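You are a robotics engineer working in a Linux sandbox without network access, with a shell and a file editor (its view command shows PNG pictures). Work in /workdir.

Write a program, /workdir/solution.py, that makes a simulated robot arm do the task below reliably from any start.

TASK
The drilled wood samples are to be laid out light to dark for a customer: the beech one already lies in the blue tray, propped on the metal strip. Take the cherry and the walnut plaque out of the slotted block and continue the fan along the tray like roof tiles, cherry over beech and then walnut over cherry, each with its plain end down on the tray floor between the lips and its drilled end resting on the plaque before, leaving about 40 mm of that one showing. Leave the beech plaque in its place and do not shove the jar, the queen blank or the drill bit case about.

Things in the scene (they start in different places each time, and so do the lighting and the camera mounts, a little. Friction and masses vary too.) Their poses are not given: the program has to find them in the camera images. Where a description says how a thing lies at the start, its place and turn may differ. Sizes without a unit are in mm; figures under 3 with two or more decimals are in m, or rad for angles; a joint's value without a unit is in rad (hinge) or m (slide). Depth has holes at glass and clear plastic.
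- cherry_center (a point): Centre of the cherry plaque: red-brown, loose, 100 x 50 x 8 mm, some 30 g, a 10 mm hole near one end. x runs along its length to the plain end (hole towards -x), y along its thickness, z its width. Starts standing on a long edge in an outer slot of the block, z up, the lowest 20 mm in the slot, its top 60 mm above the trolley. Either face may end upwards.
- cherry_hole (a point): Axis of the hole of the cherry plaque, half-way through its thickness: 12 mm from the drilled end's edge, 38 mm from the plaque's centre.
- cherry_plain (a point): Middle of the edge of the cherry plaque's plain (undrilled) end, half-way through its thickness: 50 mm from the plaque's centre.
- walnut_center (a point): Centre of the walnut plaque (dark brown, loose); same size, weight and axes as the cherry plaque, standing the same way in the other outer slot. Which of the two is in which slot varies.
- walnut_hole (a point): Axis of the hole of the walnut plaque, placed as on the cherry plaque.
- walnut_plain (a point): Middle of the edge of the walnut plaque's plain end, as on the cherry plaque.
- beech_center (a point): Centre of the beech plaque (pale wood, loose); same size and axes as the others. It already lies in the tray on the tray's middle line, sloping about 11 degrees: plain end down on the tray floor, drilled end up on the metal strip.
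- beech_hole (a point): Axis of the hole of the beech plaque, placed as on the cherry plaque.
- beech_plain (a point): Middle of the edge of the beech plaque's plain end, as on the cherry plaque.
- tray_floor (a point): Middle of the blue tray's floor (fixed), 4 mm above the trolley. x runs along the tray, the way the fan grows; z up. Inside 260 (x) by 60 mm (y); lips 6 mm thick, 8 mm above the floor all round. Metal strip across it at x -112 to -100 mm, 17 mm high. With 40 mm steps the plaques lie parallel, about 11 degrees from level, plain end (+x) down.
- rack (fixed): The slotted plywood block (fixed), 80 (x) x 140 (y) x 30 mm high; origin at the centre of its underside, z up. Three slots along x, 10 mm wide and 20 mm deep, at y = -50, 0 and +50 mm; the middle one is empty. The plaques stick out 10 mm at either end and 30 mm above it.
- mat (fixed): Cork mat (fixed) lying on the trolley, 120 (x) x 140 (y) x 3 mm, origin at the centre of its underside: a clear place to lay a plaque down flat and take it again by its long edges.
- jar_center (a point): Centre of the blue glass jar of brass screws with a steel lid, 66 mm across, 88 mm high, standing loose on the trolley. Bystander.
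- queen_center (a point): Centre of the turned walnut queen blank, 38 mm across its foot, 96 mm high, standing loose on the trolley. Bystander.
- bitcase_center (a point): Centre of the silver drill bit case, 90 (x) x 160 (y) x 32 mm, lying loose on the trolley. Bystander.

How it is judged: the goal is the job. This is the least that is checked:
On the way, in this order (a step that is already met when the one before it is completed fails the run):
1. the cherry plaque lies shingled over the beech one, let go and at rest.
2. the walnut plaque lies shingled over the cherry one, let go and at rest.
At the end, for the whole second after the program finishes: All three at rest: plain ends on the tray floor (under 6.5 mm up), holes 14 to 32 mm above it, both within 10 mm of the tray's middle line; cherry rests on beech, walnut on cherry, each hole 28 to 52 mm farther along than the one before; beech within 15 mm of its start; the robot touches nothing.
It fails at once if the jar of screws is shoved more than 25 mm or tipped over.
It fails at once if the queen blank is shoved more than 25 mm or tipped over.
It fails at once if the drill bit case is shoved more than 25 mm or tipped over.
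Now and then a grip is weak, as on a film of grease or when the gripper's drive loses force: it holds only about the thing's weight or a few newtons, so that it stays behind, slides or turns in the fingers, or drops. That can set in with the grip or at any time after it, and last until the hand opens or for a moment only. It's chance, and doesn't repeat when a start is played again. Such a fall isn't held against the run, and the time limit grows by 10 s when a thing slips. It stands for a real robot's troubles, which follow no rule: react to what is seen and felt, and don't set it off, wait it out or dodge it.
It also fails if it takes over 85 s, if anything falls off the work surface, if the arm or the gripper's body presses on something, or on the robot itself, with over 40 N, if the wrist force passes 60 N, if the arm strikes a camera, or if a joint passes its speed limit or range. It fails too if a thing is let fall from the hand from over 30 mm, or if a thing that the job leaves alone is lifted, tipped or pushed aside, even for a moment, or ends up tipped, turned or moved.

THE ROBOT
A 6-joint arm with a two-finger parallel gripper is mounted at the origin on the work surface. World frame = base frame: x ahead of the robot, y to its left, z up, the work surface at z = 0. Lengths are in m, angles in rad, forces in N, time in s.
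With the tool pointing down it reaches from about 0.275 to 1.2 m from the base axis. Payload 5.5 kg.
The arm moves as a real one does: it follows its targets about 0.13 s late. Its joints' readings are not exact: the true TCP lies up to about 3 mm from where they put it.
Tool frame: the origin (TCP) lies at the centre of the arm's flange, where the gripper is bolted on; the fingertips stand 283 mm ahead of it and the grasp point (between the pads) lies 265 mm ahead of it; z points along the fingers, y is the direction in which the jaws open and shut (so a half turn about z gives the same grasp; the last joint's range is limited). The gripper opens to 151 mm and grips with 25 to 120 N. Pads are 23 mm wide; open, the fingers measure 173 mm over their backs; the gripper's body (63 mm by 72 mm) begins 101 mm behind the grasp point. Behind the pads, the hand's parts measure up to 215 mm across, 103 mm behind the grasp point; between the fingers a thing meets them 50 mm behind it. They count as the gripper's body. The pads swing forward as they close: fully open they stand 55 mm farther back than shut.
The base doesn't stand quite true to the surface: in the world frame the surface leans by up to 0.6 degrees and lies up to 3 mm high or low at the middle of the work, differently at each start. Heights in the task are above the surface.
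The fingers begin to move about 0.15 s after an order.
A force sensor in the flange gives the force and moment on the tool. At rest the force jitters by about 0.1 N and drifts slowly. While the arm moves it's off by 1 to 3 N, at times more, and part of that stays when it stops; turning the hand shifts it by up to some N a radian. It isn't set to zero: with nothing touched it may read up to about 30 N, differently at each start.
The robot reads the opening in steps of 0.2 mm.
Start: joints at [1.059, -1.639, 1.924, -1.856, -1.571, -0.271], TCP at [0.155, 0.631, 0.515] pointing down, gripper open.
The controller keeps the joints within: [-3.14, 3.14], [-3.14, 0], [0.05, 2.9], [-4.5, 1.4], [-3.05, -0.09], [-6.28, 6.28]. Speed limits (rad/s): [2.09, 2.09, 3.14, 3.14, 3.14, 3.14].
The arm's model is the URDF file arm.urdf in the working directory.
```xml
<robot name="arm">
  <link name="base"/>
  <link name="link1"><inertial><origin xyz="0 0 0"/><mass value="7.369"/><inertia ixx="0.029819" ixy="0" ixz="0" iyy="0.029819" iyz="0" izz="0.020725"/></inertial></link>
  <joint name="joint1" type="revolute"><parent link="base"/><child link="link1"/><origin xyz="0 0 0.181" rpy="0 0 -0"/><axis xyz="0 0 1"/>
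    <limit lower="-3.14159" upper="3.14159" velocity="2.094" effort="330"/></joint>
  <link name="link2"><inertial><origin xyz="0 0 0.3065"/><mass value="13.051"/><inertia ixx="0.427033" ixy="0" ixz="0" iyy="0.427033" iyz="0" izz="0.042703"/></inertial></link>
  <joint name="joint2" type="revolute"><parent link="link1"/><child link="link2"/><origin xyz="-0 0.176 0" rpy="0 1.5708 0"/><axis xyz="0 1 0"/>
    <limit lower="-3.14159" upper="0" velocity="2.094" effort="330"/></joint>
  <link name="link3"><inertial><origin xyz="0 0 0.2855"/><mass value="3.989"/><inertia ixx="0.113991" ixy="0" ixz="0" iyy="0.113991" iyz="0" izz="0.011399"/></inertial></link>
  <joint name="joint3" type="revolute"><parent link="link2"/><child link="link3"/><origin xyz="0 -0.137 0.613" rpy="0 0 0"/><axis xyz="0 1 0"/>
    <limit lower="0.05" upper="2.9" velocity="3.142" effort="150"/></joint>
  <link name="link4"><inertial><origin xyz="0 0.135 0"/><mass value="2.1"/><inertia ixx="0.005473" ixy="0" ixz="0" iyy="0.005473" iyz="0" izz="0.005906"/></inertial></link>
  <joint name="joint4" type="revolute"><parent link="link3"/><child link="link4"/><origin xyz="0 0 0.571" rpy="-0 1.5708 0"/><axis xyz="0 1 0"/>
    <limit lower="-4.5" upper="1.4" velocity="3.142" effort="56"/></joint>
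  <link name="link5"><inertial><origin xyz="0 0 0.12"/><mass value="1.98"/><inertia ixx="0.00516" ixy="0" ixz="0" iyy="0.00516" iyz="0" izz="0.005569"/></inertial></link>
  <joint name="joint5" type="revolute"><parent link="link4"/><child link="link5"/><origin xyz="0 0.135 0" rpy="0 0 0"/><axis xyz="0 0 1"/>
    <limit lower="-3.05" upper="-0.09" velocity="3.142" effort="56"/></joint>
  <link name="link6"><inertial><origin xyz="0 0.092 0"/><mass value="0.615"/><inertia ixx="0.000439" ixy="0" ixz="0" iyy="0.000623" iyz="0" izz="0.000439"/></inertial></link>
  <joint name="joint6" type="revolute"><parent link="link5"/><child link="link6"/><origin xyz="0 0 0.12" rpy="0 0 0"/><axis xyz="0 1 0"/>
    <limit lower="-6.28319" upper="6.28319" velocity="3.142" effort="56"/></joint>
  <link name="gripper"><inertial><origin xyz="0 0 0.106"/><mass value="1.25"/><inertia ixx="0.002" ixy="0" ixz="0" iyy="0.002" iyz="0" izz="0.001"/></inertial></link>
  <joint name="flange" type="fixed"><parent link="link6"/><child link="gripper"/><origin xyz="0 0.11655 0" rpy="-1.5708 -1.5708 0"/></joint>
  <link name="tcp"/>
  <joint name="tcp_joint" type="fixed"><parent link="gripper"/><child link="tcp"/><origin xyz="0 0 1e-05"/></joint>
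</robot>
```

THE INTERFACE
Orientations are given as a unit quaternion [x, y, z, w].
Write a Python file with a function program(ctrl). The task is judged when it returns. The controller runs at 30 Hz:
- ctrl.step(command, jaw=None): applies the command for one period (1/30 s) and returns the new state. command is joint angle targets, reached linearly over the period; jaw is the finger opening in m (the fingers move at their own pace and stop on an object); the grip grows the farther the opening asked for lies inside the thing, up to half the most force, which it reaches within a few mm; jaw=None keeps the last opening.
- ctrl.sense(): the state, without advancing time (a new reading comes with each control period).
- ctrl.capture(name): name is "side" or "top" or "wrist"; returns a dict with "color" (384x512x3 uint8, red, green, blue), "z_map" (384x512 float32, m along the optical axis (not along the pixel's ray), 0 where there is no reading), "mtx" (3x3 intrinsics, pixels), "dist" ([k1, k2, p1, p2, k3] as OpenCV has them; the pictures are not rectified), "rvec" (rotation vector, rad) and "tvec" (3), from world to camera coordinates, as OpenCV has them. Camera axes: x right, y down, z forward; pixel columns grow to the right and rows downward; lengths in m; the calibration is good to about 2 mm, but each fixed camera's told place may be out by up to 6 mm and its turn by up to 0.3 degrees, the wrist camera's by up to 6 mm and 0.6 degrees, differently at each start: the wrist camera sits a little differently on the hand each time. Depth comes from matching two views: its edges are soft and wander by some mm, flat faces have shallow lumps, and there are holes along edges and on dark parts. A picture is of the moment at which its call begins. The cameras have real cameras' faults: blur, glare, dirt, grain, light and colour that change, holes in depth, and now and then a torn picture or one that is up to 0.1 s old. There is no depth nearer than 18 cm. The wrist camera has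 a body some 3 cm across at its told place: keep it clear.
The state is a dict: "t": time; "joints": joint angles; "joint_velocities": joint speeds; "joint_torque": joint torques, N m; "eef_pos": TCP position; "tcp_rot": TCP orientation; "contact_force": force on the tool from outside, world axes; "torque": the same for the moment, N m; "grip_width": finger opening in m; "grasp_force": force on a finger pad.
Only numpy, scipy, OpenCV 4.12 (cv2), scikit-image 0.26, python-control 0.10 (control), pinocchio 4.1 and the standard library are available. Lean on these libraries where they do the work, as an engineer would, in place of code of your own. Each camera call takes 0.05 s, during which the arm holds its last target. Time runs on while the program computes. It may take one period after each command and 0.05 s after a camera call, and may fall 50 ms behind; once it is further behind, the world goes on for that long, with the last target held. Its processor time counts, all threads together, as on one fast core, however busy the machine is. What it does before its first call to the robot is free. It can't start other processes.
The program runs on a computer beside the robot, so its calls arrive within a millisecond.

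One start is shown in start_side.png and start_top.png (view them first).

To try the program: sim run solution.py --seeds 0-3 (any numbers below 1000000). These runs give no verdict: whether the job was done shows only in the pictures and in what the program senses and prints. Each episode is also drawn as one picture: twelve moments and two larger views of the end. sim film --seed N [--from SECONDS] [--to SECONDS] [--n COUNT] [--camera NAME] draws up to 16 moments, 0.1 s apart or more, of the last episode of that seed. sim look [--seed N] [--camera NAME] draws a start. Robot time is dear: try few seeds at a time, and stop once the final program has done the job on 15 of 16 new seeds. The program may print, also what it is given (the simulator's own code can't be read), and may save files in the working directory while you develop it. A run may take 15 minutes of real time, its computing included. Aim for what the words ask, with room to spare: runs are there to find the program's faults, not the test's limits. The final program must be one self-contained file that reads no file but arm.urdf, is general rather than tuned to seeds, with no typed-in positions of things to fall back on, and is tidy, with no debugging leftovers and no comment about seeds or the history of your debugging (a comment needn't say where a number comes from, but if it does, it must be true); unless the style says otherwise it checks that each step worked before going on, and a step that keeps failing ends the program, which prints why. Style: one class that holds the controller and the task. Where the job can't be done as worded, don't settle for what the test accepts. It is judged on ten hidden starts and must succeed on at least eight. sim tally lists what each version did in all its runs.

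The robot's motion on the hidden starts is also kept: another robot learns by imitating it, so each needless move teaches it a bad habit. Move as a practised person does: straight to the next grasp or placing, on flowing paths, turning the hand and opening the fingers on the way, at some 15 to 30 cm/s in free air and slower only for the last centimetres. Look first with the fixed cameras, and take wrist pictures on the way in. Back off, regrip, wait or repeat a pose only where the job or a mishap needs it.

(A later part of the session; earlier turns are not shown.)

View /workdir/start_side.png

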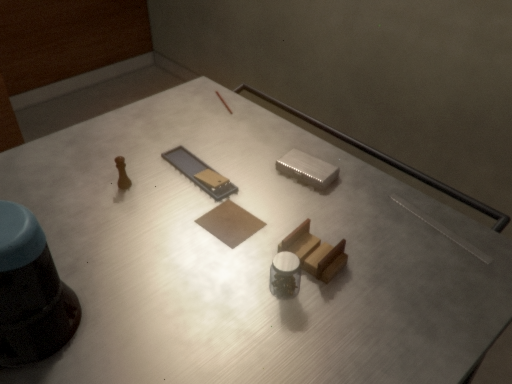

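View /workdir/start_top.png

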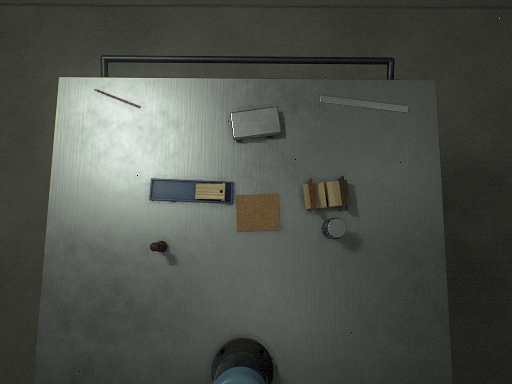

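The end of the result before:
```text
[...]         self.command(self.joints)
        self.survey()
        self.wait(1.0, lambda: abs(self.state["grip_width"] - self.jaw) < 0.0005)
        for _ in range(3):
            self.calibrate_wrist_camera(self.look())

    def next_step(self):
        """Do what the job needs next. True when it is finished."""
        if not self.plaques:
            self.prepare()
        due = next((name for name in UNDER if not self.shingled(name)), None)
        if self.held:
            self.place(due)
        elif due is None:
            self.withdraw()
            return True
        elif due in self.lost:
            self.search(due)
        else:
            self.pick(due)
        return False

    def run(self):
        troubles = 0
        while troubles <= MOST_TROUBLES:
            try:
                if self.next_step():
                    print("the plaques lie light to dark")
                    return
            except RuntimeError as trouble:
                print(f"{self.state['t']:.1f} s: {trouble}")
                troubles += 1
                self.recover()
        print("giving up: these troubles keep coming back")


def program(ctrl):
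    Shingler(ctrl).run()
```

```bash
cd /workdir; export OMP_NUM_THREADS=1 OPENBLAS_NUM_THREADS=1; cp solution.py dev/final_candidate.py; time sim run solution.py --seeds 200-203
```

```text
seed 200: ran (23.37 s, 0.27 s of it while the program computed)
  peaks (forces smoothed over 0.04 s; joint_speed as a share of its limit): {'wrist_N': 9.99, 'joint_speed': 0.39}
  printed:
    the cherry plaque lies on the beech one, leaving 39 mm of it showing
    the walnut plaque lies on the cherry one, leaving 39 mm of it showing
    the plaques lie light to dark
seed 201: ran (23.84 s, 0.24 s of it while the program computed)
  peaks (forces smoothed over 0.04 s; joint_speed as a share of its limit): {'wrist_N': 10.02, 'joint_speed': 0.4}
  printed:
    the cherry plaque lies on the beech one, leaving 39 mm of it showing
    the walnut plaque lies on the cherry one, leaving 39 mm of it showing
    the plaques lie light to dark
seed 202: ran (23.73 s, 0.23 s of it while the program computed)
  peaks (forces smoothed over 0.04 s; joint_speed as a share of its limit): {'wrist_N': 9.86, 'joint_speed': 0.41}
  printed:
    the cherry plaque lies on the beech one, leaving 41 mm of it showing
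    the walnut plaque lies on the cherry one, leaving 41 mm of it showing
    the plaques lie light to dark
seed 203: ran (23.71 s, 0.24 s of it while the program computed)
  peaks (forces smoothed over 0.04 s; joint_speed as a share of its limit): {'wrist_N': 15.0, 'joint_speed': 0.38}
  printed:
    the cherry plaque lies on the beech one, leaving 38 mm of it showing
    the walnut plaque lies on the cherry one, leaving 40 mm of it showing
    the plaques lie light to dark
seed 200 drawn, picture: /workdir/pics/film_38_200.png
seed 201 drawn, picture: /workdir/pics/film_38_201.png
seed 202 drawn, picture: /workdir/pics/film_38_202.png
seed 203 drawn, picture: /workdir/pics/film_38_203.png
4 run

real	0m38.854s
user	0m0.027s
sys	0m0.016s
```

View /workdir/pics/film_38_200.png

View /workdir/pics/film_38_203.png

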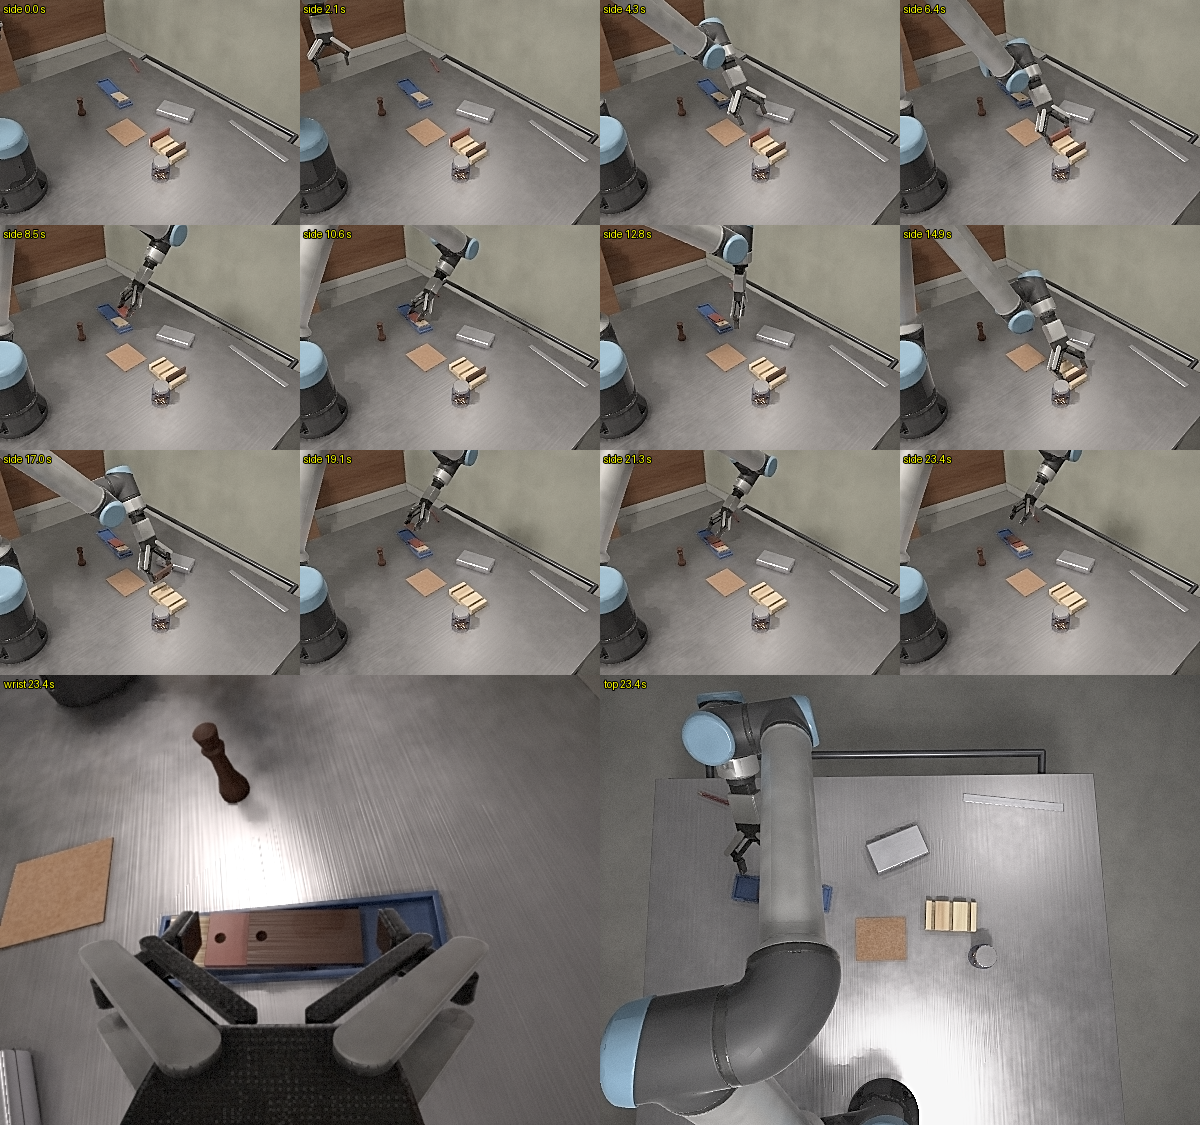

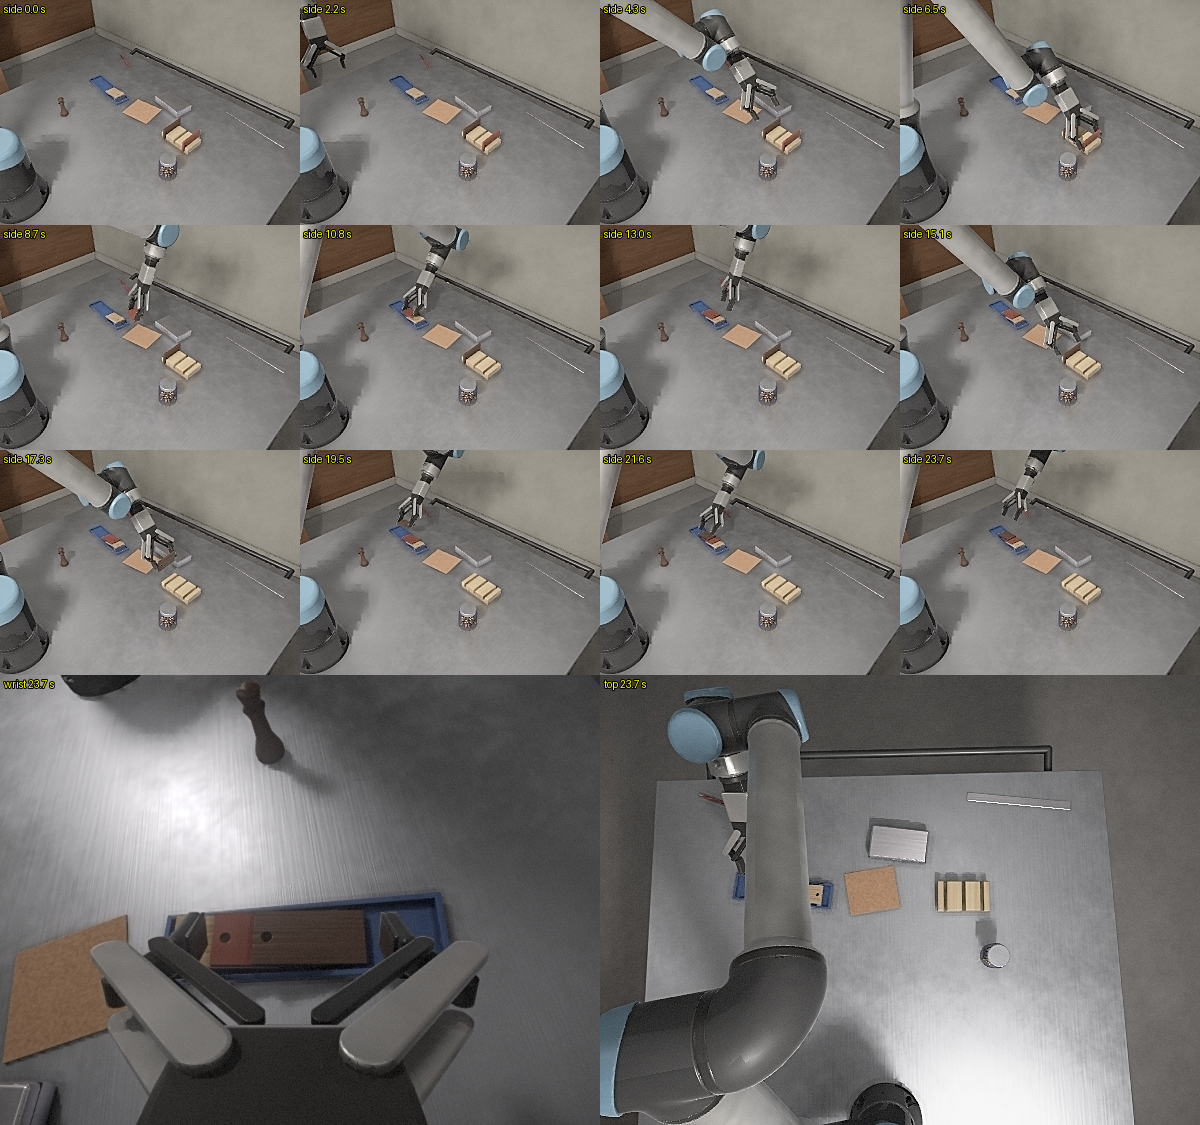

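```bash
cd /workdir; export OMP_NUM_THREADS=1 OPENBLAS_NUM_THREADS=1; sim run solution.py --seeds 204-209
```

```text
seed 204: ran (24.09 s, 0.23 s of it while the program computed)
  peaks (forces smoothed over 0.04 s; joint_speed as a share of its limit): {'wrist_N': 9.75, 'joint_speed': 0.37}
  printed:
    the cherry plaque lies on the beech one, leaving 40 mm of it showing
    the walnut plaque lies on the cherry one, leaving 39 mm of it showing
    the plaques lie light to dark
seed 205: ran (23.92 s, 0.23 s of it while the program computed)
  peaks (forces smoothed over 0.04 s; joint_speed as a share of its limit): {'wrist_N': 7.36, 'joint_speed': 0.41}
  printed:
    the cherry plaque lies on the beech one, leaving 42 mm of it showing
    the walnut plaque lies on the cherry one, leaving 41 mm of it showing
    the plaques lie light to dark
seed 206: ran (23.87 s, 0.21 s of it while the program computed)
  peaks (forces smoothed over 0.04 s; joint_speed as a share of its limit): {'wrist_N': 10.57, 'joint_speed': 0.41}
  printed:
    the cherry plaque lies on the beech one, leaving 39 mm of it showing
    the walnut plaque lies on the cherry one, leaving 39 mm of it showing
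    the plaques lie light to dark
seed 207: ran (24.05 s, 0.22 s of it while the program computed)
  peaks (forces smoothed over 0.04 s; joint_speed as a share of its limit): {'wrist_N': 6.07, 'joint_speed': 0.41}
  printed:
    the cherry plaque lies on the beech one, leaving 38 mm of it showing
    the walnut plaque lies on the cherry one, leaving 39 mm of it showing
    the plaques lie light to dark
seed 208: ran (24.03 s, 0.2 s of it while the program computed)
  peaks (forces smoothed over 0.04 s; joint_speed as a share of its limit): {'wrist_N': 8.44, 'joint_speed': 0.4}
  printed:
    the cherry plaque lies on the beech one, leaving 39 mm of it showing
    the walnut plaque lies on the cherry one, leaving 40 mm of it showing
    the plaques lie light to dark
seed 209: ran (23.17 s, 0.17 s of it while the program computed)
  peaks (forces smoothed over 0.04 s; joint_speed as a share of its limit): {'wrist_N': 5.46, 'joint_speed': 0.39}
  printed:
    the cherry plaque lies on the beech one, leaving 39 mm of it showing
    the walnut plaque lies on the cherry one, leaving 40 mm of it showing
    the plaques lie light to dark
seed 204 drawn, picture: /workdir/pics/film_44_204.png
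seed 205 drawn, picture: /workdir/pics/film_44_205.png
seed 206 drawn, picture: /workdir/pics/film_44_206.png
seed 207 drawn, picture: /workdir/pics/film_44_207.png
seed 208 drawn, picture: /workdir/pics/film_44_208.png
seed 209 drawn, picture: /workdir/pics/film_44_209.png
6 run
```

```bash
cd /workdir; export OMP_NUM_THREADS=1 OPENBLAS_NUM_THREADS=1; sim run solution.py --seeds 210-215
```

```text
seed 210: ran (24.33 s, 0.17 s of it while the program computed)
  peaks (forces smoothed over 0.04 s; joint_speed as a share of its limit): {'wrist_N': 5.01, 'joint_speed': 0.4}
  printed:
    the cherry plaque lies on the beech one, leaving 43 mm of it showing
    the walnut plaque lies on the cherry one, leaving 40 mm of it showing
    the plaques lie light to dark
seed 211: ran (23.66 s, 0.19 s of it while the program computed)
  peaks (forces smoothed over 0.04 s; joint_speed as a share of its limit): {'wrist_N': 5.42, 'joint_speed': 0.38}
  printed:
    the cherry plaque lies on the beech one, leaving 39 mm of it showing
    the walnut plaque lies on the cherry one, leaving 39 mm of it showing
    the plaques lie light to dark
seed 212: ran (24.43 s, 0.17 s of it while the program computed)
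  peaks (forces smoothed over 0.04 s; joint_speed as a share of its limit): {'wrist_N': 3.96, 'joint_speed': 0.38}
  printed:
    the cherry plaque lies on the beech one, leaving 41 mm of it showing
    the walnut plaque lies on the cherry one, leaving 41 mm of it showing
    the plaques lie light to dark
seed 213: ran (23.9 s, 0.17 s of it while the program computed)
  peaks (forces smoothed over 0.04 s; joint_speed as a share of its limit): {'wrist_N': 6.52, 'joint_speed': 0.43}
  printed:
    the cherry plaque lies on the beech one, leaving 39 mm of it showing
    the walnut plaque lies on the cherry one, leaving 39 mm of it showing
    the plaques lie light to dark
seed 214: ran (25.48 s, 0.18 s of it while the program computed)
  peaks (forces smoothed over 0.04 s; joint_speed as a share of its limit): {'wrist_N': 8.92, 'joint_speed': 0.56}
  printed:
    the cherry plaque lies on the beech one, leaving 41 mm of it showing
    the walnut plaque lies on the cherry one, leaving 40 mm of it showing
    the plaques lie light to dark
seed 215: ran (23.89 s, 0.19 s of it while the program computed)
  peaks (forces smoothed over 0.04 s; joint_speed as a share of its limit): {'wrist_N': 5.12, 'joint_speed': 0.39}
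  printed:
    the cherry plaque lies on the beech one, leaving 40 mm of it showing
    the walnut plaque lies on the cherry one, leaving 39 mm of it showing
    the plaques lie light to dark
seed 210 drawn, picture: /workdir/pics/film_50_210.png
seed 211 drawn, picture: /workdir/pics/film_50_211.png
seed 212 drawn, picture: /workdir/pics/film_50_212.png
seed 213 drawn, picture: /workdir/pics/film_50_213.png
seed 214 drawn, picture: /workdir/pics/film_50_214.png
seed 215 drawn, picture: /workdir/pics/film_50_215.png
6 run
```

```bash
cd /workdir; python - <<'E'
import cv2, glob, numpy as np
ends, pairs = [], []
for s in range(200,216):
    f = sorted(glob.glob(f'pics/film_*_{s}.png'))[-1]
    im = cv2.imread(f)
    w = im[675+170:675+370, 110:490].copy()
    cv2.putText(w,str(s),(4,18),0,0.6,(0,255,255),2)
    ends.append(w)
    a = im[30:215, 40:230].copy(); b = im[450+30:450+215, 900+40:900+230].copy()
    cv2.putText(a,str(s),(4,18),0,0.6,(0,255,255),2)
    pairs.append(np.hstack([a,b]))
cv2.imwrite('m.png', np.vstack([np.hstack(ends[i:i+4]) for i in range(0,16,4)]))
cv2.imwrite('m2.png', np.vstack([np.hstack(pairs[i:i+4]) for i in range(0,16,4)]))
E
sim tally; cmp solution.py dev/final_candidate.py && echo same
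```

View /workdir/m.png

View /workdir/m2.png

View /workdir/pics/film_50_214.png

```text
versions 1-3: 13 runs
version 4, dev/try.py: 1 runs, on seeds 0; peak wrist force 13 N, highest fall 0 mm, largest shift of a thing to be left alone 0 mm
version 5, dev/try.py: 1 runs, on seeds 0; peak wrist force 18 N, highest fall 1 mm, largest shift of a thing to be left alone 0 mm
version 6, dev/try.py: 2 runs, on seeds 1,6; peak wrist force 12 N, highest fall 2 mm, largest shift of a thing to be left alone 0 mm
version 7, dev/try.py: 6 runs, on seeds 20-25; peak wrist force 21 N, highest fall 2 mm, largest shift of a thing to be left alone 0 mm
version 8, dev/try.py: 1 runs, on seeds 30; peak wrist force 28 N, highest fall 50 mm, largest shift of a thing to be left alone 0 mm
version 9, dev/try.py: 2 runs, on seeds 31-32; peak wrist force 17 N, highest fall 53 mm, largest shift of a thing to be left alone 0 mm
version 10, dev/try.py: 1 runs, on seeds 31; peak wrist force 10 N, highest fall 2 mm, largest shift of a thing to be left alone 0 mm
version 11, dev/try.py: 1 runs, on seeds 33; peak wrist force 11 N, highest fall 57 mm, largest shift of a thing to be left alone 0 mm
version 12, dev/try.py: 1 runs, on seeds 34; peak wrist force 13 N, highest fall 1 mm, largest shift of a thing to be left alone 0 mm
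version 13, dev/try.py: 1 runs, on seeds 35; peak wrist force 11 N, highest fall 3 mm, largest shift of a thing to be left alone 1 mm
version 14, dev/try.py: 4 runs, on seeds 100-103; peak wrist force 8 N, highest fall 1 mm, largest shift of a thing to be left alone 0 mm
version 15, solution.py as it stands: 16 runs, on seeds 200-215; peak wrist force 15 N, highest fall 2 mm, largest shift of a thing to be left alone 0 mm
same
```

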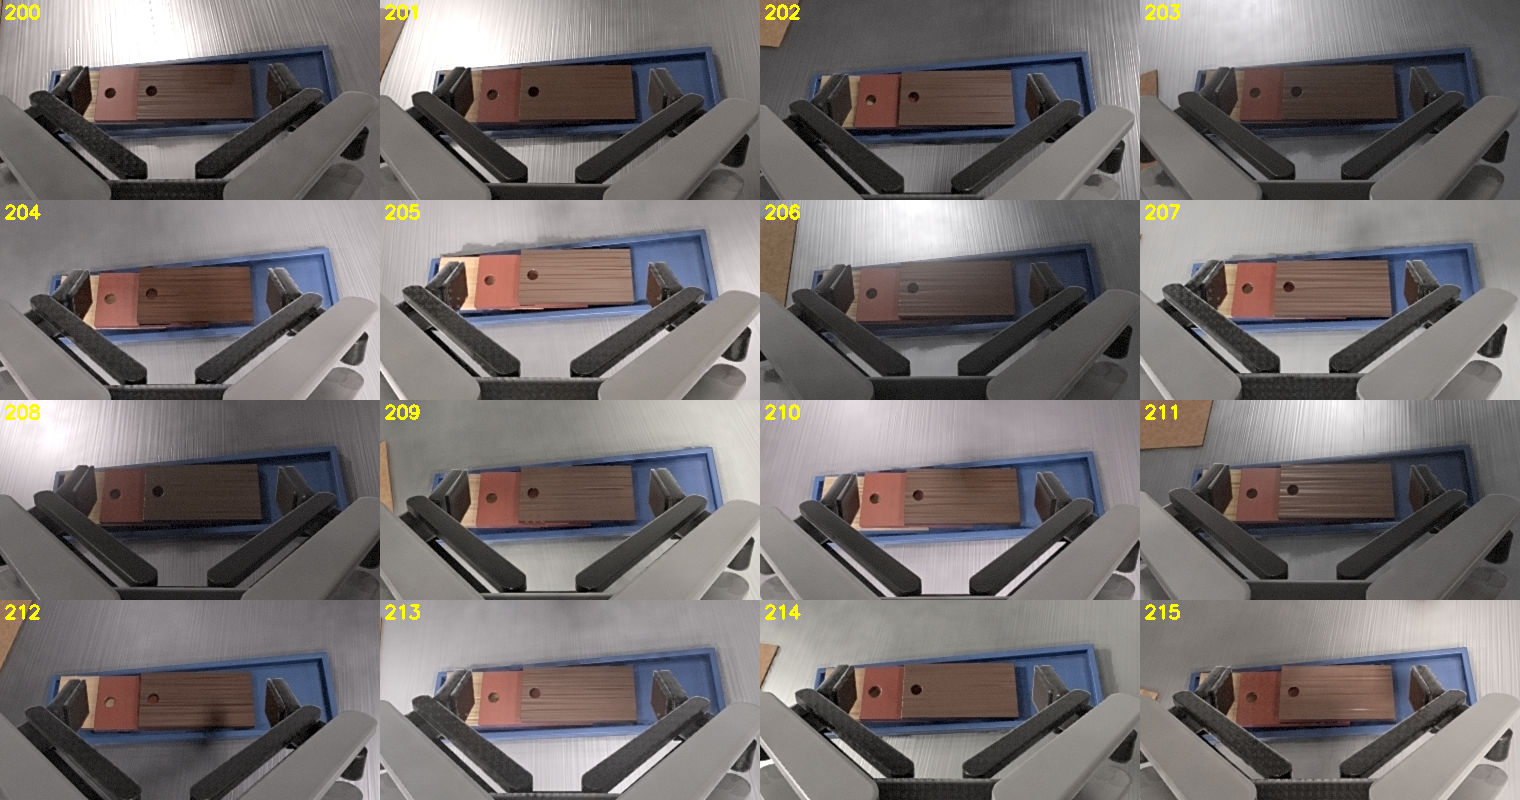

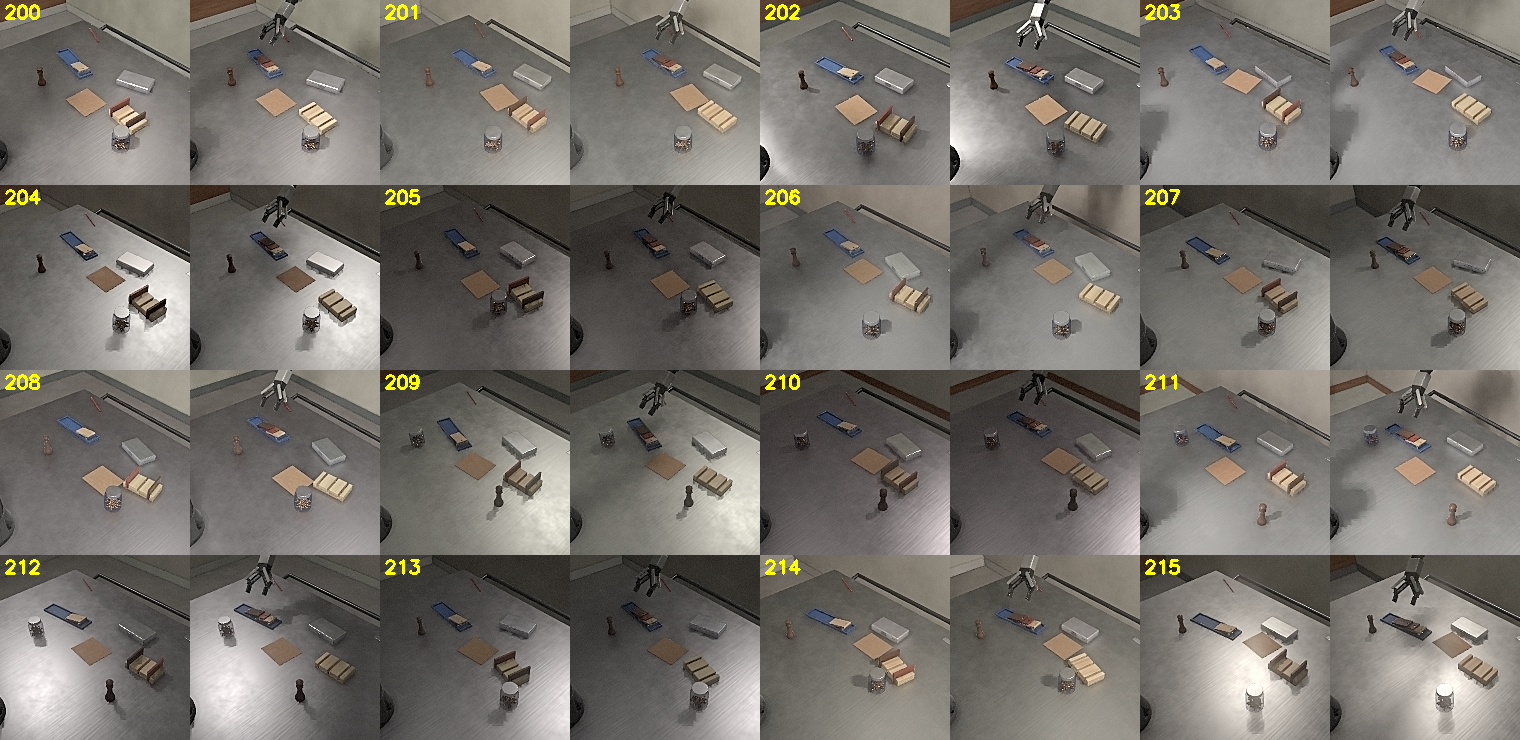

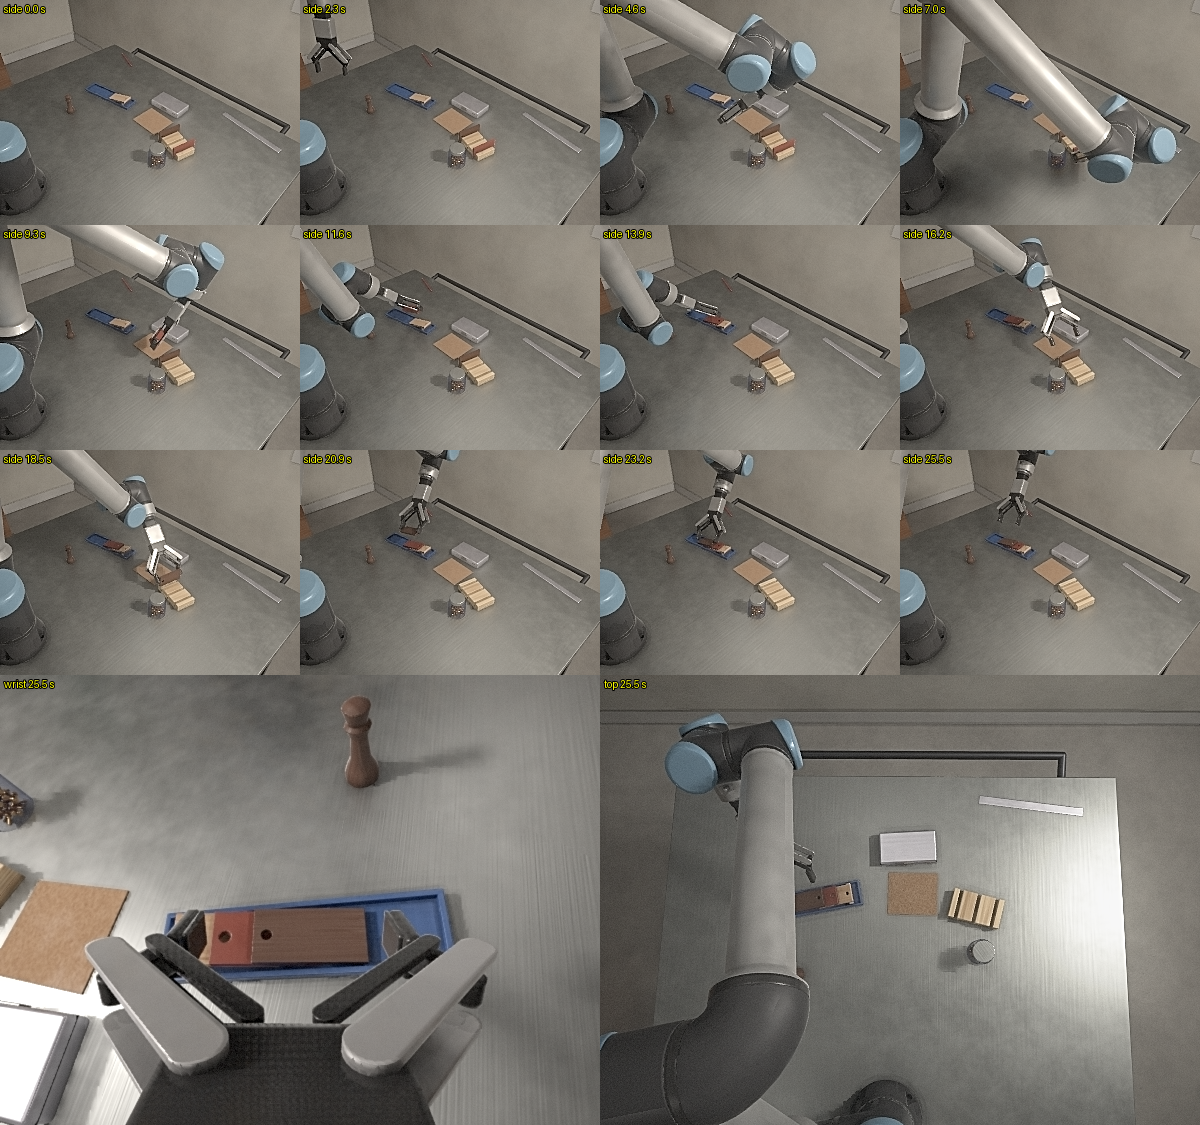

